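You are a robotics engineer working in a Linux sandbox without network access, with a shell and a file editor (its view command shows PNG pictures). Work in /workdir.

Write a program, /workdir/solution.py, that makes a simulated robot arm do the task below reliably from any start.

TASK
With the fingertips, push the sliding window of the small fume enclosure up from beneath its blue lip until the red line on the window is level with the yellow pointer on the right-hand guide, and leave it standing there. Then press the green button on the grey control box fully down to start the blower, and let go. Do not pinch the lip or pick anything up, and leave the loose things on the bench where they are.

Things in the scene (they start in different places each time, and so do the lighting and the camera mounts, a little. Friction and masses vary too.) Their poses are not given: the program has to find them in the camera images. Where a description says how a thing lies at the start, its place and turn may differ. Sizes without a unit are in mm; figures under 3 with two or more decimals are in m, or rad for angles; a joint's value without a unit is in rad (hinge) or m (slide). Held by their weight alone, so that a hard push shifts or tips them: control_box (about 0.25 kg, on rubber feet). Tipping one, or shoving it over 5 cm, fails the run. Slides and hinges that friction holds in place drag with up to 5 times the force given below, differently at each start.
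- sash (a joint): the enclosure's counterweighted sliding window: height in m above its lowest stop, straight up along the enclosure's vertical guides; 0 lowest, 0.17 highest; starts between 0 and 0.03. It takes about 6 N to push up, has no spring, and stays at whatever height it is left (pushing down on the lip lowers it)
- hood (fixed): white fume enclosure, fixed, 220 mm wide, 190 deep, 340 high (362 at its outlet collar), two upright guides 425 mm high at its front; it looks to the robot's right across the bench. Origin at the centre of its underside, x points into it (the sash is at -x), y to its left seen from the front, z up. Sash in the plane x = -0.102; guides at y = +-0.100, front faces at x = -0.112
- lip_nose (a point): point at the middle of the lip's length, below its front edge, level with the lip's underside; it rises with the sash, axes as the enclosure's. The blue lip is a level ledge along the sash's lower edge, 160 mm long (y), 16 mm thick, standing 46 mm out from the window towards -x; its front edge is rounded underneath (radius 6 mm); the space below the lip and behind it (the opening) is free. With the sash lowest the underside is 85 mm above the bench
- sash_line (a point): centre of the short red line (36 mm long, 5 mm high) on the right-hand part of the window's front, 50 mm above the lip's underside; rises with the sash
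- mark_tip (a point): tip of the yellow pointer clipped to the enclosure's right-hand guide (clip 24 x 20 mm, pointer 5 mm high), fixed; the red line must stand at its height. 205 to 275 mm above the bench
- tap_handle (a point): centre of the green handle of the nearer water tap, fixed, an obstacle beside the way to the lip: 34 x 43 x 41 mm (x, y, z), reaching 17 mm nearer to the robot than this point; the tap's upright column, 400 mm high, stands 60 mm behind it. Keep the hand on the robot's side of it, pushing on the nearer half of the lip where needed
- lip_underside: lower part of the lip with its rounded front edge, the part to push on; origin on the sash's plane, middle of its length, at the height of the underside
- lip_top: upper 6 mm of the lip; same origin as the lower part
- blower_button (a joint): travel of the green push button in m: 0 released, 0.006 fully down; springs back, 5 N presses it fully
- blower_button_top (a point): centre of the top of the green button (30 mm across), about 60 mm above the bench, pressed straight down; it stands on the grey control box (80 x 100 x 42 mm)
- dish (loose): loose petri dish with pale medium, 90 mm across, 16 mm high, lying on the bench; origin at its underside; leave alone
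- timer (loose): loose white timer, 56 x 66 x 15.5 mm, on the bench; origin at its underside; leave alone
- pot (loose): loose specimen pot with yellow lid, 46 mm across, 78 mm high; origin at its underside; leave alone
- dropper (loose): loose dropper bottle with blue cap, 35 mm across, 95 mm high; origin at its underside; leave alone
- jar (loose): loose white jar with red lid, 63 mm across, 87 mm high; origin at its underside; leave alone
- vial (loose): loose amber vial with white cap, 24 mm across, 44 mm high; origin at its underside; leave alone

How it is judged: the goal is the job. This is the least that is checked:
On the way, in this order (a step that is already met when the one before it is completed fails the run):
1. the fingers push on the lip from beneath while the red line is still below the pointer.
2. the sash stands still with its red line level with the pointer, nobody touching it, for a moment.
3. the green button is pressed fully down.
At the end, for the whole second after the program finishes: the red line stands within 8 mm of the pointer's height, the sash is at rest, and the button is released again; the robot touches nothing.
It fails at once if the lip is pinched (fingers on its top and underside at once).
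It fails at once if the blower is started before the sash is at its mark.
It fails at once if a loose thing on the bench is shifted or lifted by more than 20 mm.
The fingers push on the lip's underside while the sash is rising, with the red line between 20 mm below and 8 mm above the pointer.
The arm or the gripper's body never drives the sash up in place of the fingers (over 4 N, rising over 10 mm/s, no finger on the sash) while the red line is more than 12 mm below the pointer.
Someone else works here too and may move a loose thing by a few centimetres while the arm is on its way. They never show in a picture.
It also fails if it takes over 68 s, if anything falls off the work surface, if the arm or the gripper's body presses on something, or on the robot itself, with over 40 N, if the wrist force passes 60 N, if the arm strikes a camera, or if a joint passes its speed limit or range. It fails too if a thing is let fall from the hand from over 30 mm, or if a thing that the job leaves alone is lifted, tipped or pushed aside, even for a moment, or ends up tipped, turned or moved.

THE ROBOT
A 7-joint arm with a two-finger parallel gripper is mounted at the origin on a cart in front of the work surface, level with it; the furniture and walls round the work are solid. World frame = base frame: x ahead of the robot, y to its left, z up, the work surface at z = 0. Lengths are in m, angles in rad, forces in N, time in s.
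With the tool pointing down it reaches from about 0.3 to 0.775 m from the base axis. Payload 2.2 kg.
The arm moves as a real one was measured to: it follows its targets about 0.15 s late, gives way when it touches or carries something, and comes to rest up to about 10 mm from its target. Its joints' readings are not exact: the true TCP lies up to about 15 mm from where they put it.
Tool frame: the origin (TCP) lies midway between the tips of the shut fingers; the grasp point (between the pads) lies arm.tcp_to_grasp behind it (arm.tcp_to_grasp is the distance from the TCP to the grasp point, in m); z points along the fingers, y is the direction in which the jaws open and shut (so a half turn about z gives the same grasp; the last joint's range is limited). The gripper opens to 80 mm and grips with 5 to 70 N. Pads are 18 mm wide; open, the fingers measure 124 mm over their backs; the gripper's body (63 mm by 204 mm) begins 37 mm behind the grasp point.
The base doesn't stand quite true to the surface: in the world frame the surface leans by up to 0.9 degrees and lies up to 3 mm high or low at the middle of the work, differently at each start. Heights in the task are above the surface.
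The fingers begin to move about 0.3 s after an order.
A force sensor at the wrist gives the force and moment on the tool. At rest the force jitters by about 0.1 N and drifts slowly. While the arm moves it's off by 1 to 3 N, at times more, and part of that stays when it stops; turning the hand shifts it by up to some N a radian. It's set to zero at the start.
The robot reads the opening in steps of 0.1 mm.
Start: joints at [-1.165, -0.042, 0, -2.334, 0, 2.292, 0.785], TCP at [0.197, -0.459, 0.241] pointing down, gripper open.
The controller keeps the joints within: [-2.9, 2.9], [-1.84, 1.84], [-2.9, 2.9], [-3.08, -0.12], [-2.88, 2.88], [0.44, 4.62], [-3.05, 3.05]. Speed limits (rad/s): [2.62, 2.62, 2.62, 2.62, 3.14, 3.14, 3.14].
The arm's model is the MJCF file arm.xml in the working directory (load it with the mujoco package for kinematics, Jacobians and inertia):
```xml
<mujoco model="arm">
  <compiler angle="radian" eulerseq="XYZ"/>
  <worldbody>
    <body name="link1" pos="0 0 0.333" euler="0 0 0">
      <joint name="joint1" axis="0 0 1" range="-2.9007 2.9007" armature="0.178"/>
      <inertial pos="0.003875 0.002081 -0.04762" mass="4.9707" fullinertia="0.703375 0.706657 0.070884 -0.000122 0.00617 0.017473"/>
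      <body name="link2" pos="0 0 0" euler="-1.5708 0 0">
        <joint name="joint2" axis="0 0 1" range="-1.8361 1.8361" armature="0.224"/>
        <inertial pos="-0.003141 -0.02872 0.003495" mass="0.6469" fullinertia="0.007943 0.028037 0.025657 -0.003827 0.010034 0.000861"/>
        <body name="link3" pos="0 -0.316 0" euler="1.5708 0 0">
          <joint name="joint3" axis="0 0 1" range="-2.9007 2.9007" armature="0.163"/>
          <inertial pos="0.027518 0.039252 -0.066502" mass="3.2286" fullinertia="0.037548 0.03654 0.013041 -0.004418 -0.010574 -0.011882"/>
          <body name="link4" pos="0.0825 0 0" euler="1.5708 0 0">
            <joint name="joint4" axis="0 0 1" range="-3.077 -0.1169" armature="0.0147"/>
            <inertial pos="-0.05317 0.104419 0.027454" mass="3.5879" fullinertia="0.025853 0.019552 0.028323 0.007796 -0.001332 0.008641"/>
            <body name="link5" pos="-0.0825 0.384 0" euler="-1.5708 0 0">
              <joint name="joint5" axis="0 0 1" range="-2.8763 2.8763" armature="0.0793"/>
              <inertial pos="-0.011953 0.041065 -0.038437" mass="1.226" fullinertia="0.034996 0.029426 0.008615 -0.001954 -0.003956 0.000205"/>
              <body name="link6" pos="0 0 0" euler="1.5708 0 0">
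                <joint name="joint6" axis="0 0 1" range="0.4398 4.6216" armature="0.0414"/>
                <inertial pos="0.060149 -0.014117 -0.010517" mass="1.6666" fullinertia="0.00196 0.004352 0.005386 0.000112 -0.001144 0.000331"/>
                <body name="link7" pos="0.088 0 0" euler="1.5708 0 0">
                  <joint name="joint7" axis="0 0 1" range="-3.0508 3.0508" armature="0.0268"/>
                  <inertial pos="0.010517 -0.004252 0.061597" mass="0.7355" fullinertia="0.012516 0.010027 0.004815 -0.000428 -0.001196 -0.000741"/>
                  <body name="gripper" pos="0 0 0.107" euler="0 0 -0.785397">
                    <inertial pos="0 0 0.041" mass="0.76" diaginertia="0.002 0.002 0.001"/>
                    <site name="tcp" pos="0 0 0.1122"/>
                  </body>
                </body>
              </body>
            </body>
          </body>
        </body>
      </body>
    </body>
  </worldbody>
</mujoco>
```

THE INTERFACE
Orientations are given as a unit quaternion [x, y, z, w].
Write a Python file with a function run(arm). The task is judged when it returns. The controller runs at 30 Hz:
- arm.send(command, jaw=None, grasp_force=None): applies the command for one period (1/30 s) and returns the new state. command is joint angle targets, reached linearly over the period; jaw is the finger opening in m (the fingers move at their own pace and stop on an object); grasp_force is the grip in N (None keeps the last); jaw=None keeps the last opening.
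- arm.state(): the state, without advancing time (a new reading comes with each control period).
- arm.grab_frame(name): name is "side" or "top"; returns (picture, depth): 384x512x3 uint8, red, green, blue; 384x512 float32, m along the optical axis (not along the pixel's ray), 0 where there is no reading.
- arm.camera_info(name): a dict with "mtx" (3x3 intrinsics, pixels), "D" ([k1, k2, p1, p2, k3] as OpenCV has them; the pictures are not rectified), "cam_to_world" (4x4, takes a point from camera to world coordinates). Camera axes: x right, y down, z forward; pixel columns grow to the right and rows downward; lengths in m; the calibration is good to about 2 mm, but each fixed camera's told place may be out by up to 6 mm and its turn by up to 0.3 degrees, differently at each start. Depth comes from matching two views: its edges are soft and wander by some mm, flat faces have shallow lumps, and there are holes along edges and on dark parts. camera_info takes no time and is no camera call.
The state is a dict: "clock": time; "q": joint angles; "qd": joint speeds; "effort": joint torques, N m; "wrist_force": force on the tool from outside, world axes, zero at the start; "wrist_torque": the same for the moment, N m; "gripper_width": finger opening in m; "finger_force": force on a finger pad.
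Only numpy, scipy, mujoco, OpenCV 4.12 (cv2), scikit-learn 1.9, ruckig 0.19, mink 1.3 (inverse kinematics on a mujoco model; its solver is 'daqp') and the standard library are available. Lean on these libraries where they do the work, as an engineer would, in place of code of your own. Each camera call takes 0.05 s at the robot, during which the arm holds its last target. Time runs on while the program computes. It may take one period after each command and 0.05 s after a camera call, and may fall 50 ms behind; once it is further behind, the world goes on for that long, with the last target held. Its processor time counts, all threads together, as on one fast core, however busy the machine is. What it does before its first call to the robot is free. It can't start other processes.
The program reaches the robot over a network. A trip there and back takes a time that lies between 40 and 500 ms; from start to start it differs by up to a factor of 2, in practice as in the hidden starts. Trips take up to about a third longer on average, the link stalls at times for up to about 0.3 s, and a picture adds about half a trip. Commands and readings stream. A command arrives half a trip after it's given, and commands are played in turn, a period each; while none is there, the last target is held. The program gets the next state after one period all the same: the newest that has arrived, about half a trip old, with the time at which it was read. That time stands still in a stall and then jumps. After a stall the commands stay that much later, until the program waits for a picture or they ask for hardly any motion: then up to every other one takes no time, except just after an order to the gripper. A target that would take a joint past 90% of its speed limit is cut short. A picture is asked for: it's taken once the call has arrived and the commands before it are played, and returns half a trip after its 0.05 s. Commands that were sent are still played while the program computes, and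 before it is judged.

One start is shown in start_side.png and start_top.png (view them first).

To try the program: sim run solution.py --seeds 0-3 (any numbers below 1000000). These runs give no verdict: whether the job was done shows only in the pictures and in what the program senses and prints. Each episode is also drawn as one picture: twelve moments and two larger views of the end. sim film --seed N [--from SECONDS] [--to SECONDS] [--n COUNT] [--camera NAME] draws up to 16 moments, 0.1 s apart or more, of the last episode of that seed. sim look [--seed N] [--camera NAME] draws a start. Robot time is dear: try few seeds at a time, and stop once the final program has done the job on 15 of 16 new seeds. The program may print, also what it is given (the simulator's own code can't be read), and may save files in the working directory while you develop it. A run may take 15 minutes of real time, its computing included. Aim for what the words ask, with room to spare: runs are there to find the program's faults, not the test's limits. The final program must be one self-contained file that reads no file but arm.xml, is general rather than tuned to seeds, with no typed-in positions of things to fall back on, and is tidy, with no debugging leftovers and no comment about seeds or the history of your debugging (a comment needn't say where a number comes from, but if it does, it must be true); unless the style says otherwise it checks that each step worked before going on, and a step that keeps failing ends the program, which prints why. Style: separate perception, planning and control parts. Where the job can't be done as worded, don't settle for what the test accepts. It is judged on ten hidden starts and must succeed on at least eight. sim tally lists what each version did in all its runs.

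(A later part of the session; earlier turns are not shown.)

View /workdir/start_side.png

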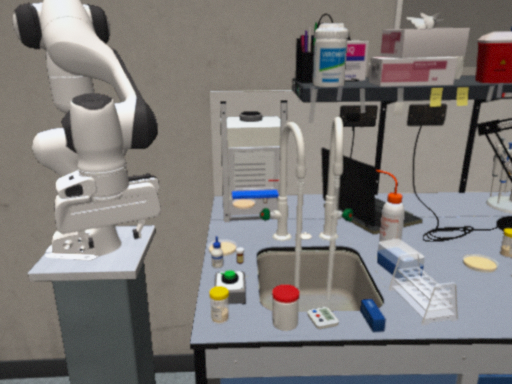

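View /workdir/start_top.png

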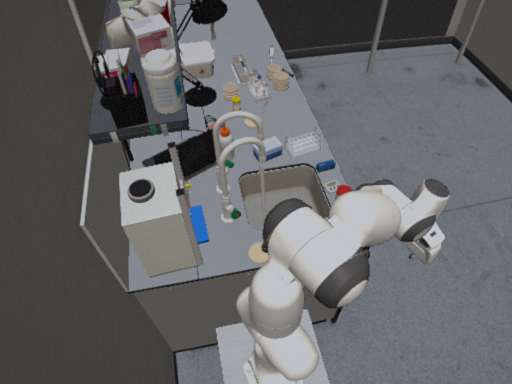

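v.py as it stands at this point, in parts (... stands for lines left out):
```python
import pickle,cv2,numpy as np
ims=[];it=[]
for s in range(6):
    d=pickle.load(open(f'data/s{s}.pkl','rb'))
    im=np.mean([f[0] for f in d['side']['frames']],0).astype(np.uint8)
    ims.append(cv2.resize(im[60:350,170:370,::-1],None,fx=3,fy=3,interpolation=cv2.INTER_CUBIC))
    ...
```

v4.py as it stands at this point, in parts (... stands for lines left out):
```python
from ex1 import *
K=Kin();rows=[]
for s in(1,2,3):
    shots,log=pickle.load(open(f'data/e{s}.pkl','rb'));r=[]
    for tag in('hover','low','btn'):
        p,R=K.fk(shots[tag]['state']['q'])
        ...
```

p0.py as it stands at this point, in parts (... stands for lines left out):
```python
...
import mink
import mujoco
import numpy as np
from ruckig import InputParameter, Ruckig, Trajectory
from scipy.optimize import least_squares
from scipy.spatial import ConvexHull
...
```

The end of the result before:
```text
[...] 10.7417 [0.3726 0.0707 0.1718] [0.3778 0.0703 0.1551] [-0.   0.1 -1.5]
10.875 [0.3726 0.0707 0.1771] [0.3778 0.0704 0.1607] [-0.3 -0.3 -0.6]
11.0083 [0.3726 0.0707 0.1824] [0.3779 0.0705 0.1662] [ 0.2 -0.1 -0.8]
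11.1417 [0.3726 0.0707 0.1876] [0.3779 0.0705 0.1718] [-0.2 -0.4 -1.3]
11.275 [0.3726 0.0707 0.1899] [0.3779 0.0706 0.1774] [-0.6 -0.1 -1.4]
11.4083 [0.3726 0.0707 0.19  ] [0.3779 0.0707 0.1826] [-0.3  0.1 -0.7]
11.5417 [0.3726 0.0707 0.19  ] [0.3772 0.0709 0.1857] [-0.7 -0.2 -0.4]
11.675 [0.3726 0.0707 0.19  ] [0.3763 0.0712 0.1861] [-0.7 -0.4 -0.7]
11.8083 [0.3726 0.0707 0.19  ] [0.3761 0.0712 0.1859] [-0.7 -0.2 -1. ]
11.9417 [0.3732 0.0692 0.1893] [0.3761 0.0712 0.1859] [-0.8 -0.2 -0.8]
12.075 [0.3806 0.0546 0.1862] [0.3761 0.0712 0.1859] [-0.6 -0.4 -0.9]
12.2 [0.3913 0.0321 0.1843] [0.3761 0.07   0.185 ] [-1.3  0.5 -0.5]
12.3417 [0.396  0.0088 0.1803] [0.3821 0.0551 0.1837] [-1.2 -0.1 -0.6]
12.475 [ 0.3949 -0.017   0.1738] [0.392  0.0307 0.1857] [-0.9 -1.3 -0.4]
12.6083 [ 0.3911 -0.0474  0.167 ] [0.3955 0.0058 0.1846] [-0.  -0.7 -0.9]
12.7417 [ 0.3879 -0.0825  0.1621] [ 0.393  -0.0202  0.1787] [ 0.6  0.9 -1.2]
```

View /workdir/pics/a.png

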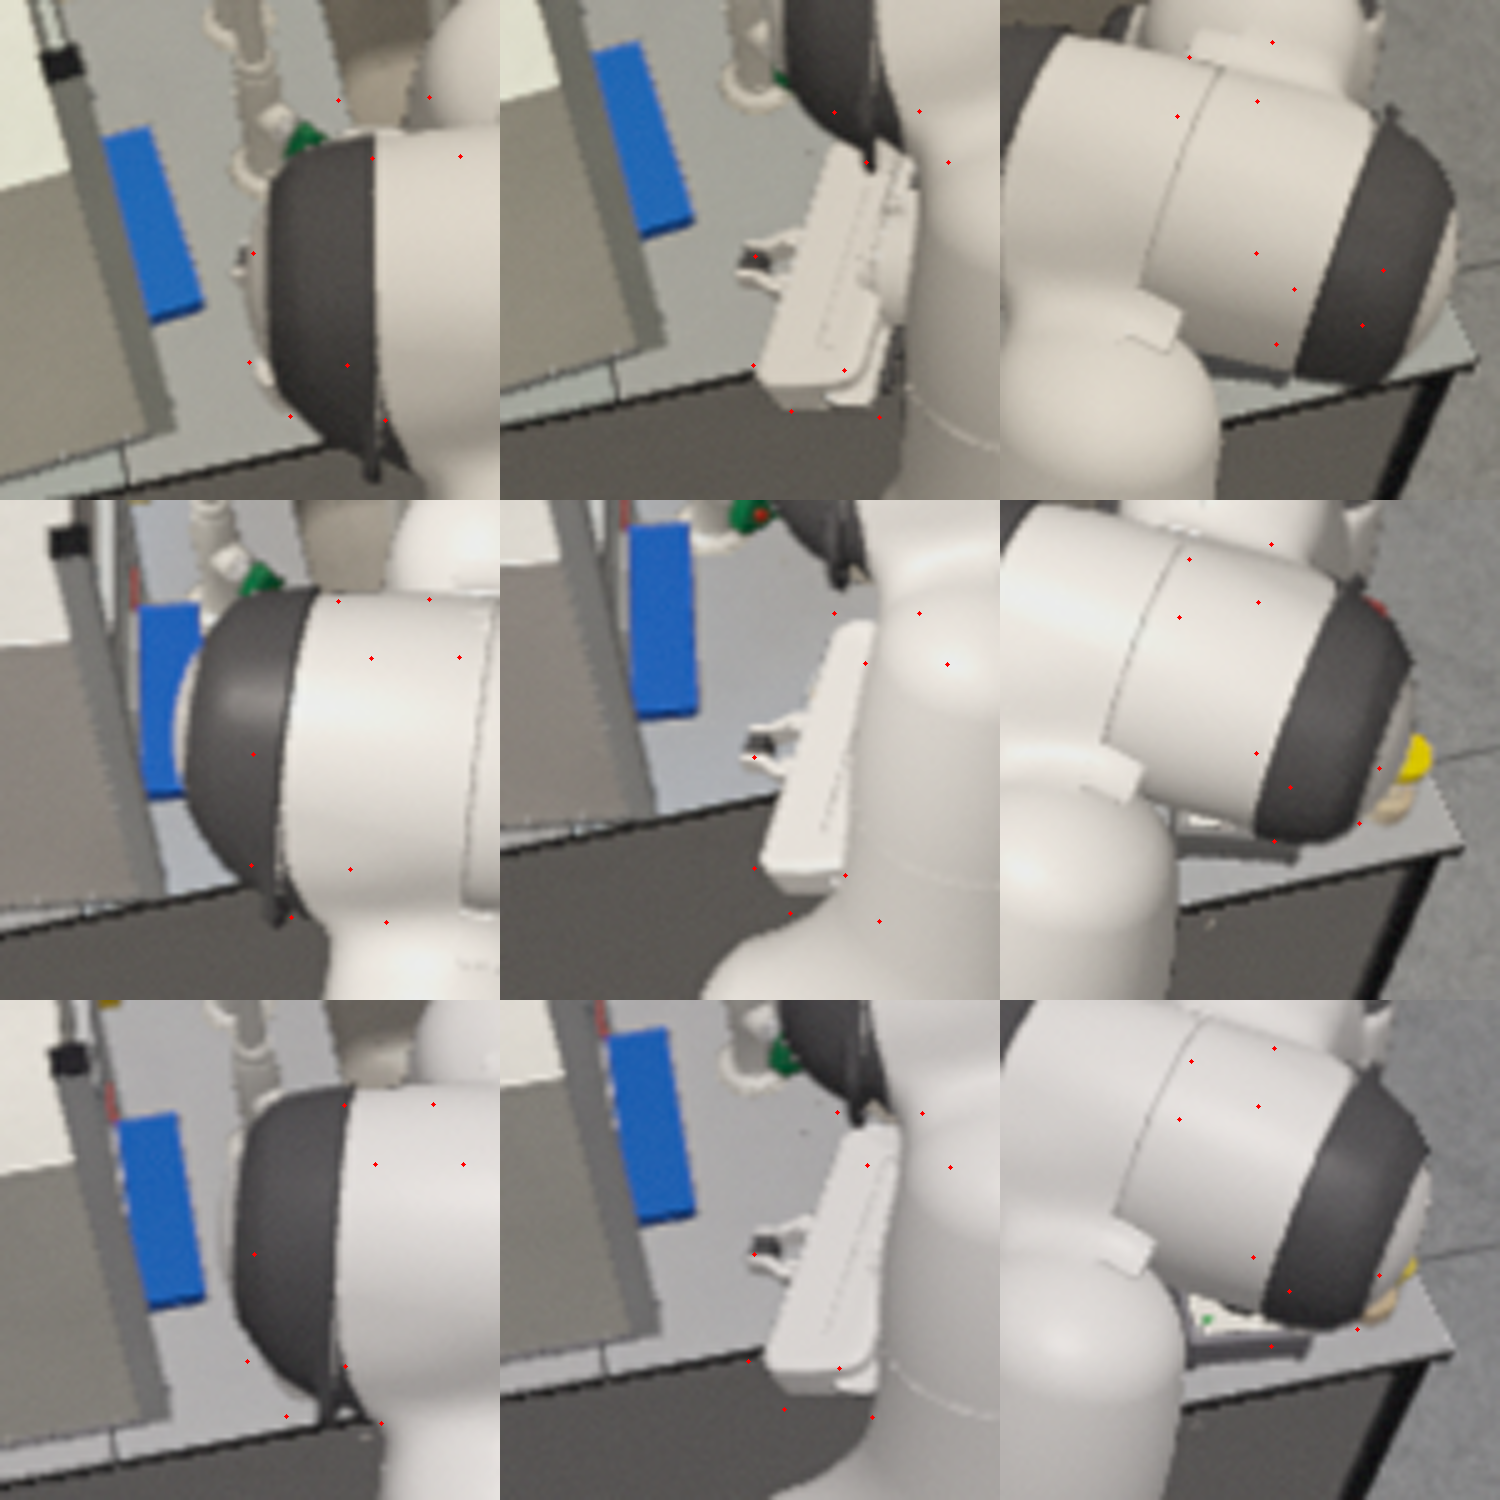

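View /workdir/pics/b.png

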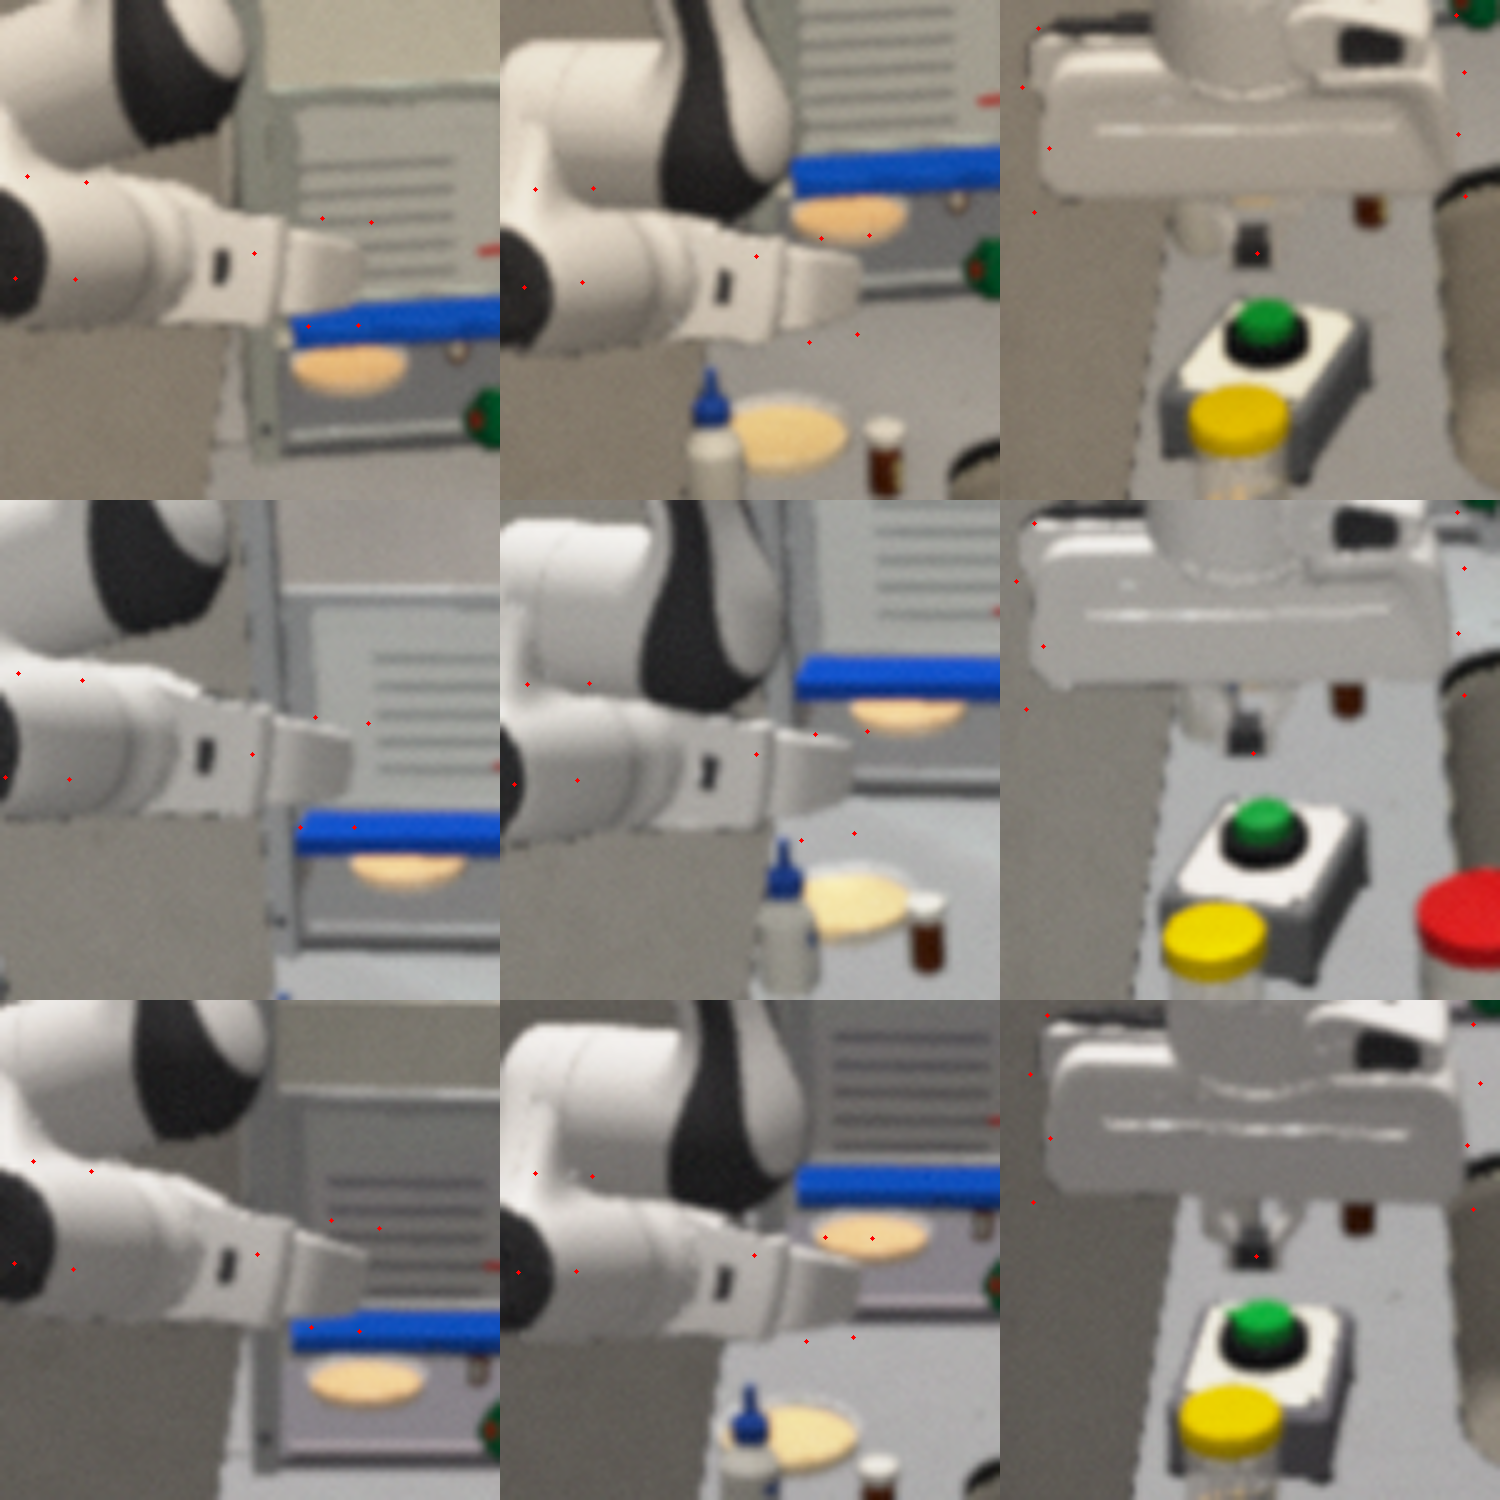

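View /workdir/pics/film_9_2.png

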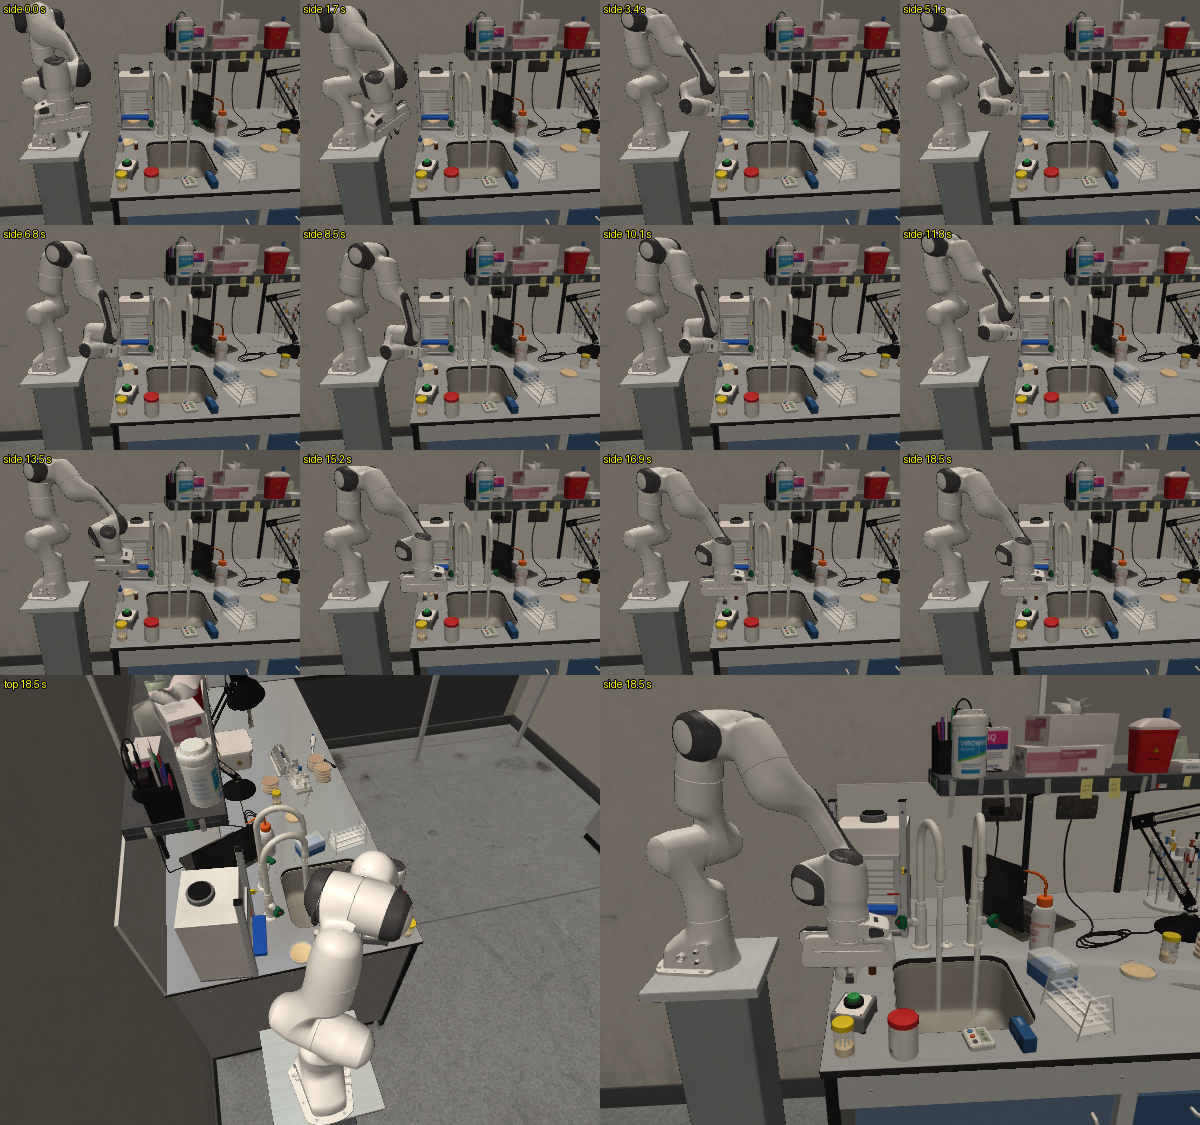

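```bash
cd /workdir; cat > solution.py <<'E'
"""Raise the fume enclosure's sash to its mark with the fingertips, then start the blower.

The parts are perception (pictures to places), planning (places to hand poses), control (hand
poses to joint commands) and the job itself. Units are m, rad, N and s.

The hand and its target are always measured by the same camera, so that the errors of the
camera's mount and of the joint readings drop out.
"""
from collections import deque
from dataclasses import dataclass
from itertools import product

import cv2
import mink
import mujoco
import numpy as np
from ruckig import InputParameter, Ruckig, Trajectory
from scipy.optimize import least_squares
from scipy.spatial import ConvexHull
from scipy.spatial.transform import Rotation

UP = np.array([0.0, 0.0, 1.0])

# The enclosure in the lip's frame: origin at the lip's nose, x inwards, y to the left, z up.
LIP_DEPTH, LIP_HALF, LIP_THICK, LIP_ROUND = 0.046, 0.080, 0.016, 0.006
LIP_BOX = np.array([[0, -LIP_HALF, 0], [LIP_DEPTH, LIP_HALF, LIP_THICK]])
GUIDE_Y = 0.100
LINE_ABOVE_LIP = 0.050
LINE_SPAN = ((0.045, -0.052), (0.045, -0.082))
CLIP_SPAN = {"side": ((0.028, -0.093), (0.028, -0.107)),
             "top": ((0.022, -GUIDE_Y), (0.036, -GUIDE_Y))}

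HANDLE_HALF = np.array([0.017, 0.0215, 0.0205])
COLUMN_BEHIND_HANDLE = 0.060
BUTTON_HEIGHT, BUTTON_RADIUS = 0.060, 0.015

# The hand in the tool frame, fingers shut.
PAD_HALF = 0.009
BODY_FACE = 0.022
FINGER_BOXES = np.array([[[-0.009, -0.014, -0.020], [0.009, 0.014, 0.0]],
                         [[-0.011, -0.026, -0.046], [0.011, 0.026, -0.020]]])
BODY_BOXES = np.array([[[-0.022, -0.102, -0.075], [0.022, 0.102, -0.046]],
                       [[-0.032, -0.102, -0.115], [0.032, 0.102, -0.075]]])
WRIST_AXIS, WRIST_RADIUS = np.array([[0, 0, -0.270], [0, 0, -0.140]]), 0.050


class StepFailed(Exception):
    """A step of the job could not be done; the message says why."""


def box_distance(points, box):
    """Signed distance from points to a box given by its lowest and highest corner."""
    out = np.maximum(box[0] - points, points - box[1])
    return np.linalg.norm(np.maximum(out, 0), axis=-1) + np.minimum(out.max(axis=-1), 0)


def grid(*axes):
    return np.array(list(product(*axes)), float)


# ------------------------------------------------------------------------------------------------
# Perception
# ------------------------------------------------------------------------------------------------

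BLUE = dict(hue=218, spread=22, saturation=0.6)
GREEN = dict(hue=140, spread=30, saturation=0.5)


class View:
    """The mean of some frames of one camera, with the camera's geometry."""

    def __init__(self, name, info, frames):
        self.name = name
        self.mtx, self.dist = np.asarray(info["mtx"]), np.asarray(info["D"])
        pose = np.asarray(info["cam_to_world"])
        self.rot, self.origin = pose[:3, :3], pose[:3, 3]
        self.rgb = np.mean([picture for picture, _ in frames], axis=0, dtype=np.float32) / 255
        depths = np.array([depth for _, depth in frames])
        count = (depths > 0).sum(axis=0)
        self.depth = np.where(count > 0, depths.sum(axis=0) / np.maximum(count, 1), np.inf)

    def rays(self, pixels):
        pixels = np.asarray(pixels, float).reshape(-1, 1, 2)
        flat = cv2.undistortPoints(pixels, self.mtx, self.dist)[:, 0]
        return np.c_[flat, np.ones(len(flat))] @ self.rot.T

    def project(self, points):
        local = (np.reshape(points, (-1, 3)) - self.origin) @ self.rot
        return cv2.projectPoints(local, np.zeros(3), np.zeros(3), self.mtx, self.dist)[0][:, 0]

    def points(self, pixels):
        """World points of those whole-numbered pixels that have a depth."""
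        depth = self.depth[pixels[:, 1], pixels[:, 0]]
        read = np.isfinite(depth)
        return self.origin + self.rays(pixels)[read] * depth[read, None]

    def on_plane(self, pixels, point, normal):
        """Where the pixels' rays meet a plane."""
        rays = self.rays(pixels)
        return self.origin + rays * ((point - self.origin) @ normal / (rays @ normal))[:, None]

    def blobs(self, hue, spread, saturation, min_area):
        """Patches of one colour as (pixels, middle in the world), the largest first."""
        h, s, v = cv2.split(cv2.cvtColor(self.rgb, cv2.COLOR_RGB2HSV))
        mask = (np.abs(h - hue) < spread) & (s > saturation) & (v > 0.15)
        count, labels, stats, _ = cv2.connectedComponentsWithStats(mask.astype(np.uint8))
        found = []
        for label in range(1, count):
            if stats[label, cv2.CC_STAT_AREA] >= min_area:
                pixels = np.argwhere(labels == label)[:, ::-1]
                cloud = self.points(pixels)
                if len(cloud):
                    found.append((pixels, np.median(cloud, axis=0)))
        return sorted(found, key=lambda blob: -len(blob[0]))

    def window(self, pixels, margin):
        """The slices of the picture round some pixels, and their upper left corner."""
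        low = np.maximum(np.round(pixels.min(axis=0)) - margin, 0).astype(int)
        high = (np.round(pixels.max(axis=0)) + margin + 1).astype(int)
        return np.s_[low[1]:high[1], low[0]:high[0]], low


@dataclass(frozen=True)
class Lip:
    """The lip's frame."""
    nose: np.ndarray
    yaw: float

    @property
    def axes(self):
        return Rotation.from_rotvec(UP * self.yaw).as_matrix()

    def to_world(self, points):
        return self.nose + np.asarray(points) @ self.axes.T

    def to_local(self, points):
        return (np.asarray(points) - self.nose) @ self.axes

    def corners(self):
        arc = np.linspace(0, np.pi / 2, 4)
        profile = [(0, LIP_THICK), (LIP_DEPTH, LIP_THICK), (LIP_DEPTH, 0),
                   *zip(LIP_ROUND * (1 - np.sin(arc)), LIP_ROUND * (1 - np.cos(arc)))]
        return self.to_world([(x, y, z) for x, z in profile for y in (-LIP_HALF, LIP_HALF)])


class Bench:
    """The work surface within the arm's reach, as one camera sees it."""

    def __init__(self, view):
        rows, columns = view.depth.shape
        cloud = view.points(np.mgrid[:columns:3, :rows:3].reshape(2, -1).T)
        reach = np.hypot(cloud[:, 0], cloud[:, 1])
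        cloud = cloud[(np.abs(cloud[:, 2]) < 0.025) & (cloud[:, 0] > 0.3) & (reach < 0.85)]
        if len(cloud) < 100:
            raise StepFailed("the bench is not in sight")
        terms = np.c_[cloud[:, :2], np.ones(len(cloud))]
        self.plane = least_squares(lambda p: terms @ p - cloud[:, 2], np.zeros(3),
                                   loss="cauchy", f_scale=0.003).x

    def height_of(self, points):
        return points[..., 2] - points[..., :2] @ self.plane[:2] - self.plane[2]


def blue_outline(view, pixels):
    """Sub-pixel outline of a blue patch: where it blocks half of its background's red light."""
    zoom = 4
    window, corner = view.window(pixels, 5)
    red = view.rgb[window][..., 0] ** 2.2
    mask = np.zeros(red.shape, np.uint8)
    mask[tuple((pixels - corner).T[::-1])] = 1
    near, far = (cv2.dilate(mask, np.ones((size, size), np.uint8)) for size in (3, 5))
    ring = np.float32(far - near)
    background = cv2.blur(red * ring, (5, 5)) / np.maximum(cv2.blur(ring, (5, 5)), 1e-3)
    cover = far * (1 - (red - np.median(red[mask > 0])) / np.maximum(background, 0.02))
    fine = np.uint8(cv2.resize(cover, None, fx=zoom, fy=zoom) > 0.5)
    contours, _ = cv2.findContours(fine, cv2.RETR_EXTERNAL, cv2.CHAIN_APPROX_NONE)
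    return (np.vstack(contours)[::3, 0] + 0.5) / zoom - 0.5 + corner


def fit_lip(view, outline, cloud, guess, free):
    """Fit the lip to an outline and surface points, varying the chosen ones of x, y, z and yaw."""
    def lip_of(values):
        change = np.zeros(4)
        change[free] = values
        return Lip(guess.nose + change[:3], guess.yaw + change[3])

    def residual(values):
        lip = lip_of(values)
        edges = ConvexHull(view.project(lip.corners())).equations
        off_outline = (outline @ edges[:, :2].T + edges[:, 2]).max(axis=1)
        return np.r_[off_outline, box_distance(lip.to_local(cloud), LIP_BOX) / 0.008]

    values = np.zeros(len(free))
    for pixels in (1.5, 0.4):
        fit = least_squares(residual, values, loss="cauchy", f_scale=pixels, x_scale=0.01,
                            ftol=1e-4, max_nfev=25)
        values = fit.x
    if np.mean(np.abs(fit.fun[:len(outline)]) < 1) < 0.4:
        raise StepFailed(f"the blue patch in the {view.name} picture is not shaped like the lip")
    return lip_of(values)


def lip_patch(view):
    """Outline and inner surface points of the lowered lip."""
    for pixels, middle in view.blobs(**BLUE, min_area=100):
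        if 0.07 < middle[2] < 0.16 and np.hypot(*middle[:2]) < 0.8:
            outline = blue_outline(view, pixels)
            inset = np.linalg.norm(pixels[:, None] - outline, axis=2).min(axis=1)
            return outline, view.points(pixels[inset >= min(2.5, np.median(inset))])
    raise StepFailed(f"the blue lip is not in the {view.name} picture")


def find_lip(top, side):
    """The lip's frame as the top camera and as the side camera see it."""
    outline, cloud = lip_patch(top)
    rim = top.on_plane(outline, np.median(cloud, axis=0), UP)
    middle = rim.mean(axis=0)
    inwards = np.linalg.svd(rim - middle, full_matrices=False)[2][1]
    inwards *= np.sign(inwards[1])
    guess = Lip(middle - inwards * LIP_DEPTH / 2 - UP * LIP_THICK,
                np.arctan2(inwards[1], inwards[0]))
    # Seen from above, the nearer guide can hide the lip's back edge.
    front = outline[(rim - middle) @ inwards < 0]
    from_top = fit_lip(top, front, cloud, guess, free=[0, 1, 2, 3])
    return from_top, fit_lip(side, *lip_patch(side), from_top, free=[0, 1, 2])


def yellowness(r, g, b):
    return (r + g) / 2 - b


def redness(r, g, b):
    return r - g - np.maximum(g - b, 0)


def find_band(view, lip, span, heights, tint):
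    """Sweep a level span upwards; return the height above the lip and contrast of a tinted band."""
    across = np.linspace(*span, 8)
    pixels = view.project(lip.to_world([(x, y, z) for z in heights for x, y in across]))
    strip = cv2.remap(view.rgb, np.float32(pixels).reshape(len(heights), -1, 2), None,
                      cv2.INTER_LINEAR)
    strength = tint(*cv2.split(strip))
    strength -= np.median(strength, axis=0)
    # The tap may hide part of the span, so only its clearer half counts.
    profile = strength[:, np.argsort(strength.max(axis=0))[4:]].mean(axis=1)
    contrast = max(profile.max(), 1e-6)
    weights = np.clip(profile / contrast - 0.3, 1e-9, 0.3)
    weights[np.abs(heights - heights[profile.argmax()]) > 0.03] = 0
    return np.average(heights, weights=weights), contrast


def find_pointer(*sightings):
    """The pointer's height above the lip, from the first (view, lip) that shows it clearly."""
    for view, lip in sightings:
        height, contrast = find_band(view, lip, CLIP_SPAN[view.name],
                                     np.arange(0.06, 0.22, 0.001), yellowness)
        if contrast > 0.15:
            return height
    raise StepFailed("the yellow pointer is not in sight")


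def find_line(side, lip):
    """The red line's present height in the frame that the lip had at the start."""
    parts = []
    for pixels, middle in side.blobs(**BLUE, min_area=25):
        x, y, z = lip.to_local(middle)
        if -0.04 < x < 0.09 and abs(y) < GUIDE_Y and -0.04 < z < 0.2:
            parts.append(pixels)
    if not parts:
        raise StepFailed("the sash is hidden from the side camera")
    pixels = np.vstack(parts)
    seen = side.on_plane(pixels, lip.to_world(LIP_BOX.mean(axis=0)), lip.axes[:, 0])
    guess = Lip(np.r_[lip.nose[:2], np.median(seen[:, 2]) - LIP_THICK / 2], lip.yaw)
    raised = fit_lip(side, blue_outline(side, pixels), np.empty((0, 3)), guess, free=[2])
    by_lip = raised.nose[2] - lip.nose[2] + LINE_ABOVE_LIP
    by_line, contrast = find_band(side, lip, LINE_SPAN,
                                  by_lip + np.arange(-0.02, 0.02, 0.0005), redness)
    return by_line if contrast > 0.06 else by_lip


def find_tap_handle(top):
    """Centre of the nearer tap's green handle."""
    handles = [middle for _, middle in top.blobs(**GREEN, min_area=12) if 0.075 < middle[2] < 0.14]
    if not handles:
        raise StepFailed("the tap's handle is not in sight")
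    surface = min(handles, key=np.linalg.norm)
    sight = surface - top.origin
    return surface + 0.012 * sight / np.linalg.norm(sight)


def find_clutter(side, bench, lip):
    """Points on the fronts and presumed backs of what stands on the bench before the enclosure."""
    depth = np.minimum(side.depth, 9.0)
    # Soft depth edges trail off behind things: keep only what is about the nearest all round.
    solid = (depth < cv2.erode(depth, np.ones((5, 5), np.uint8)) + 0.02) & (depth < 2.0)
    cloud = side.points(np.argwhere(solid)[::2, ::-1])
    height, local = bench.height_of(cloud), lip.to_local(cloud)
    cloud = cloud[(height > 0.025) & (height < 0.11) & (np.hypot(*cloud[:, :2].T) > 0.25)
                  & (local[:, 0] < -0.03) & (local[:, 0] > -0.4) & (np.abs(local[:, 1]) < 0.25)]
    return np.vstack([cloud, cloud + 0.03 * side.rot[:, 2] * (1, 1, 0)])


def find_button(side, bench):
    """Centre of the green button's top."""
    for pixels, middle in side.blobs(**GREEN, min_area=35):
        height = bench.height_of(middle)
        if abs(height - BUTTON_HEIGHT) < 0.018 and np.hypot(*middle[:2]) < 0.8:
            # The patch includes the button's side, so its centre lies a little below the top.
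            below_top = 0.004
            level = middle + UP * (BUTTON_HEIGHT - below_top - height)
            return side.on_plane(pixels.mean(axis=0), level, UP)[0] + UP * below_top
    raise StepFailed("the green button is not in sight")


def find_hand_offset(view, position, rotation):
    """Where the camera sees the shut fingertips, less where the joint readings put them.

    The black pads give the line of sight, and the depth of the body's broad face the distance.
    """
    facing = np.sign((view.origin - position) @ rotation[:, 0])
    normal = facing * rotation[:, 0]
    pads = position + rotation @ (facing * PAD_HALF, 0, -PAD_HALF)

    search, border = 9, 8
    window, corner = view.window(view.project(pads), search + border)
    rgb = view.rgb[window]
    # Colour counts as brightness, which sets the pads apart from dark bottles behind them.
    grey = rgb.max(axis=2) + 2 * np.maximum(np.ptp(rgb, axis=2) - 0.25 * rgb.max(axis=2), 0)
    dark = cv2.morphologyEx(grey, cv2.MORPH_BLACKHAT, np.ones((11, 11), np.uint8))
    dark = cv2.GaussianBlur(dark, (0, 0), 2.0)[border:-border, border:-border]
    _, contrast, _, peak = cv2.minMaxLoc(cv2.resize(dark, None, fx=8, fy=8,
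                                                    interpolation=cv2.INTER_CUBIC))
    pixel = corner + border + (np.array(peak) + 0.5) / 8 - 0.5

    face = grid([facing * BODY_FACE], np.linspace(-0.06, 0.06, 25), np.linspace(-0.08, -0.062, 5))
    face = position + face @ rotation.T
    offset = view.on_plane(pixel, pads, normal)[0] - pads
    gaps = (view.points(np.round(view.project(face + offset)).astype(int)) - face[0]) @ normal
    gaps = gaps[np.abs(gaps) < 0.03]
    if contrast < 0.08 or len(gaps) < 20:
        raise StepFailed(f"the hand is not in the {view.name} picture")
    offset = view.on_plane(pixel, pads + normal * np.median(gaps), normal)[0] - pads
    if np.linalg.norm(offset) > 0.03:
        raise StepFailed(f"the {view.name} camera and the joints disagree on where the hand is")
    return offset


# ------------------------------------------------------------------------------------------------
# Planning
# ------------------------------------------------------------------------------------------------

TRAVEL_HEIGHT = 0.20
REACH_UNDER = 0.019     # of the fingertips, behind the lip's front edge
GAP_UNDER = 0.012       # between fingers and lip, going in and out
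ELBOW_SWING = 0.35      # of joint 3; keeps the elbow out of the top camera's view of the hand
SIDEWAYS_POSTURE = np.array([-0.5, 0.0, ELBOW_SWING, -2.7, 1.9, 1.9, 0.9])
DOWNWARD_POSTURE = np.array([-0.9, 0.2, ELBOW_SWING, -2.2, 0.0, 2.4, 1.7])
# Pointing down, with the body's broad face towards the side camera.
PRESS_ROTATION = np.array([[0.0, -1.0, 0.0], [-1.0, 0.0, 0.0], [0.0, 0.0, -1.0]])


class Kinematics:
    def __init__(self):
        self.model = mujoco.MjModel.from_xml_path("arm.xml")
        self.config = mink.Configuration(self.model)
        self.tool = mink.FrameTask("tcp", "site", position_cost=1.0, orientation_cost=0.3)
        self.elbow = mink.PostureTask(self.model, cost=[0, 0, 0.01, 0, 0, 0, 0])
        self.elbow.set_target(SIDEWAYS_POSTURE)
        self.limits = [mink.ConfigurationLimit(self.model, min_distance_from_limits=0.04)]

    def pose(self, q):
        self.config.update(q)
        site = self.config.data.site("tcp")
        return site.xpos.copy(), site.xmat.reshape(3, 3).copy()

    def joints(self, position, rotation, near):
        self.config.update(near)
        self.tool.set_target(mink.SE3.from_rotation_and_translation(
            mink.SO3.from_matrix(rotation), position))
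        for _ in range(40):
            step = mink.solve_ik(self.config, [self.tool, self.elbow], 1.0, "daqp",
                                 damping=1e-6, limits=self.limits)
            size = np.abs(step).max()
            self.config.integrate_inplace(step, 0.3 / max(size, 0.3))
            if size < 1e-3:
                break
        return self.config.q

    def reaches(self, position, rotation, near):
        """Whether the pose can be had with every joint well inside its range."""
        q = self.joints(position, rotation, near)
        low, high = self.model.jnt_range.T
        return (np.linalg.norm(self.pose(q)[0] - position) < 0.001
                and min((q - low).min(), (high - q).min()) > 0.07)


def at_height(place, z):
    return np.array([place[0], place[1], z])


@dataclass(frozen=True)
class Push:
    """A way to raise the sash: down at `standoff`, across to `under`, then straight up."""
    rotation: np.ndarray
    standoff: np.ndarray
    under: np.ndarray

    @property
    def hover(self):
        return at_height(self.standoff, TRAVEL_HEIGHT)


def make_push(lip, skew, pitch, from_end, standoff):
    """The fingers point `skew` off the enclosure's axis, away from the robot, and `pitch` down."""
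    heading = lip.axes @ (np.cos(skew), -np.sin(skew), 0)
    along = heading * np.cos(pitch) - UP * np.sin(pitch)
    jaws = np.cross(UP, heading)
    overlap = (REACH_UNDER - LIP_ROUND) * np.cos(skew) + from_end * np.sin(skew)
    z = -PAD_HALF / np.cos(pitch) - overlap * np.tan(pitch) - GAP_UNDER
    return Push(np.c_[np.cross(jaws, along), jaws, along], lip.to_world((*standoff, z)),
                lip.to_world((REACH_UNDER, LIP_HALF - from_end, z)))


def hand_clearance(points, positions, rotation):
    """Least distance from the points to fingers, body and wrist, over the tool's positions."""
    local = (points[None] - np.asarray(positions)[:, None]) @ rotation
    distances = [box_distance(local, box) for box in (*FINGER_BOXES, *BODY_BOXES)]
    return np.min([*distances, box_distance(local, WRIST_AXIS) - WRIST_RADIUS], initial=np.inf)


def fixed_obstacles(lip, handle):
    """Points on the nearer guide, the tap's handle and the tap's column."""
    heights = np.arange(-0.08, 0.25, 0.015)
    guide = lip.to_world(grid([0.036], [GUIDE_Y - 0.01, GUIDE_Y + 0.01], heights))
    knob = handle + HANDLE_HALF * grid([-1, 1], [-1, 0, 1], [-1, 0, 1])
    column = handle + grid([COLUMN_BEHIND_HANDLE - 0.02], [-0.01, 0.015, 0.04], heights)
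    return np.vstack([guide, knob, column])


def plan_push(kinematics, lip, rise, handle, clutter):
    """The reachable push with ample room round the hand and the most level fingers."""
    fixed = fixed_obstacles(lip, handle)
    clutter = clutter[np.linalg.norm(clutter - handle, axis=1) > 0.06]
    clutter = np.unique(np.round(clutter / 0.008), axis=0) * 0.008
    options = []
    for skew, pitch, from_end, standoff in product(
            np.radians(np.arange(15, 56, 5)), np.radians([14, 20, 26]), [0.018],
            [(-0.032, 0.075), (-0.024, 0.105)]):
        push = make_push(lip, skew, pitch, from_end, standoff)
        way = [push.standoff, push.under]
        to_fixed = hand_clearance(fixed, way + [p + UP * 0.03 for p in way], push.rotation)
        to_loose = hand_clearance(clutter, way, push.rotation)
        if min(to_fixed, to_loose) > 0.003:
            cost = np.exp(-to_fixed / 0.008) + np.exp(-to_loose / 0.018) + 0.5 * pitch + 0.1 * skew
            options.append((cost, push))
    for _, push in sorted(options, key=lambda option: option[0]):
        poses = (push.hover, push.standoff, push.standoff + UP * rise,
                 push.under + UP * (rise + GAP_UNDER))
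        if all(kinematics.reaches(p, push.rotation, SIDEWAYS_POSTURE) for p in poses):
            return push
    raise StepFailed("there is no clear way for the hand to get under the lip")


def time_profile(start, goal, speed, acceleration, period):
    """Jerk-limited samples, one for each period, of a move from rest to rest."""
    count = len(start)
    request = InputParameter(count)
    request.current_position, request.target_position = list(start), list(goal)
    request.max_velocity = [speed] * count
    request.max_acceleration = [acceleration] * count
    request.max_jerk = [6 * acceleration] * count
    request.synchronization = Synchronization.Phase
    trajectory = Trajectory(count)
    Ruckig(count).calculate(request, trajectory)
    times = np.r_[np.arange(period, trajectory.duration, period), trajectory.duration]
    return [np.array(trajectory.at_time(t)[0]) for t in times]


# ------------------------------------------------------------------------------------------------
# Control
# ------------------------------------------------------------------------------------------------

PERIOD = 1 / 30
LAG_PERIODS = (8, 20)   # least and greatest age of the reference that a reading answers to
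TRIM_RATE, TRIM_LIMIT = 1.5, 0.25
FRICTION_LEAD = np.array([0.006, 0.012, 0.008, 0.006, 0.016, 0.018, 0.018])
BUMP_FORCE = 10.0


class Robot:
    """Streams a joint reference, with a lead against friction and an integral trim against sag."""

    def __init__(self, arm, kinematics):
        self.arm, self.kinematics = arm, kinematics
        self.state = arm.state()
        self.reference = np.array(self.state["q"])
        self.history = deque([self.reference] * LAG_PERIODS[1], maxlen=LAG_PERIODS[1])
        self.forces = deque([self.state["wrist_force"]], maxlen=3)
        self.lead, self.trim = np.zeros(7), np.zeros(7)

    @property
    def pose(self):
        return self.kinematics.pose(self.state["q"])

    @property
    def goal(self):
        return self.kinematics.pose(self.reference)[0]

    @property
    def force(self):
        return np.mean(self.forces, axis=0)

    def look(self, camera, frames):
        return View(camera, self.arm.camera_info(camera),
                    [self.arm.grab_frame(camera) for _ in range(frames)])

    def step(self, reference, trimming=True):
        self.lead = np.clip(self.lead + 2 * (reference - self.reference),
                            -FRICTION_LEAD, FRICTION_LEAD)
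        self.reference = reference
        low, high = self.kinematics.model.jnt_range.T
        command = np.clip(reference + self.lead + self.trim, low + 0.02, high - 0.02)
        before, self.state = self.state, self.arm.send(command, jaw=0.0, grasp_force=40.0)
        if self.state["clock"] <= before["clock"]:
            return
        self.history.appendleft(reference)
        self.forces.append(self.state["wrist_force"])
        if trimming:
            # The link's delay varies, so only an error that no delay explains is integrated.
            errors = np.array(self.history)[LAG_PERIODS[0]:] - self.state["q"]
            error = errors[np.linalg.norm(errors, axis=1).argmin()]
            self.trim = np.clip(self.trim + TRIM_RATE * PERIOD * error, -TRIM_LIMIT, TRIM_LIMIT)

    def guard(self, zero, limit):
        load = np.linalg.norm(self.force - zero)
        if load > limit:
            raise StepFailed(f"the hand met an unexpected force of {load:.0f} N")

    def hold(self, seconds):
        for _ in range(round(seconds / PERIOD)):
            self.step(self.reference, trimming=False)

    def settle(self, tolerance, timeout=2.0, zero=None, limit=BUMP_FORCE):
        """Trim until the tool rests within the tolerance of its goal, or the time is up."""
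        zero = self.force if zero is None else zero
        goal, calm = self.goal, 0
        for _ in range(round(timeout / PERIOD)):
            self.step(self.reference)
            self.guard(zero, limit)
            calm = calm + 1 if np.linalg.norm(self.pose[0] - goal) < tolerance else 0
            if calm >= 4:
                break
        self.hold(0.2)

    def swing(self, position, rotation, posture):
        """Move in joint space, above everything on the bench."""
        goal = self.kinematics.joints(position, rotation, posture)
        zero = self.force
        for q in time_profile(self.reference, goal, 1.2, 2.0, PERIOD):
            self.step(q, trimming=False)
            self.guard(zero, 2 * BUMP_FORCE)

    def line(self, position, speed):
        """Joint references along a straight line from the present goal."""
        start, rotation = self.kinematics.pose(self.reference)
        for point in time_profile(start, position, speed, 0.3, PERIOD):
            yield self.kinematics.joints(point, rotation, self.reference)

    def move(self, position, speed, zero=None, limit=BUMP_FORCE):
        zero = self.force if zero is None else zero
        for q in self.line(position, speed):
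            self.step(q)
            self.guard(zero, limit)

    def unload(self, position, speed, trim):
        """Back away from a contact while fading the trim back to an unloaded value."""
        path = list(self.line(position, speed))
        for q, fading in zip(path, np.linspace(self.trim, trim, len(path))):
            self.trim = fading
            self.step(q, trimming=False)

    def press_down(self, distance, speed, zero, force):
        """Go down until the tool bears the force; return whether it does."""
        for q in self.line(self.goal - UP * distance, speed):
            self.step(q, trimming=False)
            if (self.force - zero)[2] > force:
                return True
            self.guard(zero, 2 * force)
        return False

    def relax(self):
        """Stop pushing, by making the place where the arm is its target."""
        command = self.reference + self.lead + self.trim
        for q in time_profile(command, self.state["q"], 0.5, 2.0, PERIOD):
            self.arm.send(q)


# ------------------------------------------------------------------------------------------------
# The job
# ------------------------------------------------------------------------------------------------

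ATTEMPTS = 3
LIFT_FORCE_LIMIT = 48.0
LEVEL_AIM, LEVEL_ACCEPT = 0.0015, 0.005
PRESS_FORCE = 9.0


class Job:
    def __init__(self, robot):
        self.robot = robot
        self.observe(self.survey, "top", "side", frames=3)

    def observe(self, interpret, *cameras, frames=2):
        """Interpret fresh pictures, looking again if they make no sense."""
        for remaining in reversed(range(ATTEMPTS)):
            try:
                return interpret(*(self.robot.look(camera, frames) for camera in cameras))
            except StepFailed:
                if not remaining:
                    raise

    def survey(self, top, side):
        self.bench = Bench(side)
        self.lip, self.side_lip = find_lip(top, side)
        self.pointer = find_pointer((side, self.side_lip), (top, self.lip))
        self.handle = find_tap_handle(top)
        self.button = find_button(side, self.bench)
        self.plan(side)

    def plan(self, side):
        self.push = plan_push(self.robot.kinematics, self.lip, self.pointer - LINE_ABOVE_LIP,
                              self.handle, find_clutter(side, self.bench, self.side_lip))

    def hand_offset(self, view):
        return find_hand_offset(view, *self.robot.pose)

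    def shortfall(self):
        """How far the red line is below the pointer."""
        return self.pointer - self.observe(lambda side: find_line(side, self.side_lip), "side")

    def approach_lip(self):
        """Bring the hand beside the lip; return its offset as the top camera sees it."""
        robot = self.robot
        robot.swing(self.push.hover, self.push.rotation, SIDEWAYS_POSTURE)
        robot.hold(0.3)
        # A loose thing may have been moved meanwhile.
        self.observe(self.plan, "side")
        robot.swing(self.push.hover, self.push.rotation, SIDEWAYS_POSTURE)
        robot.move(self.push.standoff + UP * 0.01, 0.09)
        robot.settle(0.003)
        return self.observe(self.hand_offset, "top")

    def lift(self, offset, short):
        """Reach under the lip, push it up in measured stages and withdraw."""
        robot = self.robot
        shift = UP * (self.pointer - LINE_ABOVE_LIP - short) - offset
        standoff, under = self.push.standoff + shift, self.push.under + shift
        robot.move(standoff, 0.05)
        robot.settle(0.003)
        robot.move(under, 0.04)
        robot.settle(0.002)

        zero, unloaded = robot.force, robot.trim
        stroke = GAP_UNDER + min(0.018, short - 0.008)
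        for _ in range(7):
            robot.move(robot.goal + UP * stroke, 0.04, zero, LIFT_FORCE_LIMIT)
            robot.settle(0.0015, 2.5, zero, LIFT_FORCE_LIMIT)
            before, short = short, self.shortfall()
            if short < LEVEL_AIM:
                break
            if stroke > 0.025 and before - short < 0.002 and (robot.force - zero)[2] < 3.0:
                raise StepFailed("the fingers missed the lip")
            stroke = short - 0.007 if short > 0.015 else short

        robot.unload(robot.goal - UP * GAP_UNDER, 0.015, unloaded)
        robot.settle(0.003, zero=zero, limit=LIFT_FORCE_LIMIT)
        robot.move(at_height(standoff, robot.goal[2]), 0.06)
        robot.hold(0.5)

    def set_sash(self):
        short = self.shortfall()
        offset = self.approach_lip()
        for _ in range(ATTEMPTS):
            self.lift(offset, short)
            short = self.shortfall()
            if short < LEVEL_ACCEPT:
                break
        if abs(short) > LEVEL_ACCEPT:
            raise StepFailed(f"the red line stands {-1000 * short:+.1f} mm from the pointer")
        print(f"Sash set: the red line stands {-1000 * short:+.1f} mm from the pointer.")

    def aim_at_button(self, side):
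        """The button's top, in terms of the joint readings."""
        return find_button(side, self.bench) - self.hand_offset(side)

    def press_once(self):
        """Press and let go; return whether the button went down to its stop."""
        robot = self.robot
        robot.move(self.button + UP * 0.04, 0.1)
        robot.settle(0.003)
        target = self.observe(self.aim_at_button, "side", frames=3)
        robot.move(target + UP * 0.012, 0.04)
        robot.settle(0.0015)
        zero, above = robot.force, robot.goal
        loaded = robot.press_down(0.055, 0.015, zero, PRESS_FORCE)
        robot.hold(0.6)
        miss, load = robot.pose[0] - target, (robot.force - zero)[2]
        robot.unload(above + UP * 0.01, 0.06, robot.trim)
        print(f"Button pressed with {load:.1f} N, {-1000 * miss[2]:.1f} mm deep, "
              f"{1000 * np.hypot(*miss[:2]):.1f} mm from its centre.")
        return loaded and miss[2] < -0.002 and np.hypot(*miss[:2]) < BUTTON_RADIUS / 2

    def start_blower(self):
        robot = self.robot
        robot.move(at_height(robot.goal, max(robot.goal[2], TRAVEL_HEIGHT)), 0.12)
        robot.swing(at_height(self.button, TRAVEL_HEIGHT), PRESS_ROTATION, DOWNWARD_POSTURE)
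        pressed = any(self.press_once() for _ in range(2))
        robot.move(robot.goal + UP * 0.08, 0.12)
        robot.hold(0.5)
        if not pressed:
            raise StepFailed("the button did not go fully down")


def run(arm):
    robot = Robot(arm, Kinematics())
    try:
        job = Job(robot)
        job.set_sash()
        job.start_blower()
    except StepFailed as failure:
        robot.relax()
        print(f"Stopped: {failure}.")
E
sed -i 's/from ruckig import InputParameter, Ruckig, Trajectory/from ruckig import InputParameter, Ruckig, Synchronization, Trajectory/' solution.py
cat > t2.py <<'E'
from solution import *
import pickle,time
np.set_printoptions(precision=4,suppress=True,linewidth=200)
K=Kinematics()
def V(d,c): return View(c,d[c]['info'],d[c]['frames'])
for s in range(6):
    d=pickle.load(open(f'data/s{s}.pkl','rb'));t=time.time()
    top,side=V(d,'top'),V(d,'side');B=Bench(side);lt,ls=find_lip(top,side)
    H=np.arange(.06,.22,.001)
    print(s,lt.nose,ls.nose,np.degrees(lt.yaw).round(1),'ptr',np.array([find_band(v,l,CLIP_SPAN[v.name],H,yellowness) for v,l in((side,ls),(top,lt))]).ravel(),'line',find_line(side,ls).round(4))
    w=lt.to_local(top.points(top.project(lt.to_world(grid(np.linspace(.07,.12,10),[.11],np.linspace(0,.18,20)))).round().astype(int)))
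    h=find_tap_handle(top);c=find_clutter(side,B,ls);b=find_button(side,B)
    dr=c[(c[:,0]<.41)&(c[:,1]>-.19)]
    print('  wall',np.median(w[:,1]).round(4),'handle',h,'btn',b,[m for _,m in side.blobs(**GREEN,min_area=70)],len(c),'dropper',dr.min(0),dr.max(0),round(time.time()-t,2))
    rise=find_pointer((side,ls))-.05
    p=plan_push(K,lt,rise,h,c);z=p.rotation[:,2];F=fixed_obstacles(lt,h);c=c[np.linalg.norm(c-h,axis=1)>.06]
    print('  yaw',np.degrees([np.arctan2(z[0],z[1]),np.arcsin(-z[2])]),lt.to_local(p.standoff),np.array([hand_clearance(o,[p.standoff,p.under],p.rotation) for o in(F,c)]),round(time.time()-t,2))
    q=K.joints(p.hover,p.rotation,SIDEWAYS_POSTURE);q2=K.joints(at_height(b,.2),PRESS_ROTATION,DOWNWARD_POSTURE);print('  ',q,q2)
    for a,e in((d['state']['q'],q),(q,q2)):
        P=[K.pose(x) for x in time_profile(a,e,1.2,2,1/30)]
        print('   swing',len(P),np.array([min(hand_clearance(o,[x],R) for x,R in P) for o in(F,lt.corners(),grid(np.arange(.34,.6,.01),np.arange(-.5,0,.01),[.095]))]))
for s in(1,2,3):
    shots,log=pickle.load(open(f'data/e{s}.pkl','rb'))
    for tag,c in(('low','top'),('btn','side')): print(s,tag,find_hand_offset(V(shots[tag],c),*K.pose(shots[tag]['state']['q'])))
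    top=V(shots['low'],'top');print([(len(p),m) for p,m in top.blobs(**GREEN,min_area=20)])
E
python t2.py
```

```text
0 [0.4747 0.1577 0.1088] [0.4715 0.1605 0.1065] 81.6 ptr [0.148  0.4561 0.149  0.7012] line 0.0493
  wall 0.1079 handle [0.535  0.0195 0.0973] btn [ 0.4284 -0.3276  0.0607] [array([ 0.4282, -0.3352,  0.0597]), array([ 0.7894, -0.0034,  0.1   ])] 596 dropper [ 0.3445 -0.1357  0.0292] [ 0.3718 -0.0584  0.0777] 0.21
  yaw [33.3942 14.    ] [-0.024   0.105  -0.0261] [0.0187 0.0552] 0.27
   [-0.3162 -0.2184  0.35   -2.9706  2.0763  1.9535  1.162 ] [-0.9999  0.1406  0.35   -2.2328 -0.0685  2.3638  1.752 ]
   swing 75 [0.0525 0.0749 0.0867]
   swing 77 [0.0526 0.0743 0.0685]
1 [0.4844 0.1293 0.0958] [0.4909 0.1198 0.0997] 95.6 ptr [0.1615 0.4781 0.1665 0.7343] line 0.0484
  wall 0.1082 handle [0.5354 0.0289 0.0833] btn [ 0.4119 -0.3048  0.0591] [array([ 0.4129, -0.3137,  0.0593]), array([ 0.7972, -0.0018,  0.089 ])] 832 dropper [ 0.354  -0.1426  0.0251] [ 0.3804 -0.0443  0.0755] 0.14
  yaw [24.4419 26.    ] [-0.024   0.105  -0.0319] [0.0168 0.0224] 0.2
   [-0.4785 -0.2208  0.35   -2.8455  1.6217  2.038   1.3549] [-0.9868  0.0659  0.35   -2.3277 -0.033   2.3893  1.7428]
   swing 64 [0.0499 0.0884 0.0923]
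   swing 65 [0.0499 0.0884 0.0756]
2 [0.4442 0.078  0.0979] [0.44   0.0785 0.0985] 82.8 ptr [0.1271 0.5109 0.1271 0.6667] line 0.0499
  wall 0.1095 handle [0.5366 0.0224 0.0962] btn [ 0.4067 -0.3181  0.0599] [array([ 0.4066, -0.3255,  0.0578]), array([ 0.7892, -0.0047,  0.1032])] 626 dropper [ 0.3549 -0.1414  0.0283] [ 0.379 -0.051  0.081] 0.16
Traceback (most recent call last):
  File "/workdir/t2.py", line 16, in <module>
    p=plan_push(K,lt,rise,h,c);z=p.rotation[:,2];F=fixed_obstacles(lt,h);c=c[np.linalg.norm(c-h,axis=1)>.06]
  File "/workdir/solution.py", line 461, in plan_push
    raise StepFailed("there is no clear way for the hand to get under the lip")
solution.StepFailed: there is no clear way for the hand to get under the lip
```

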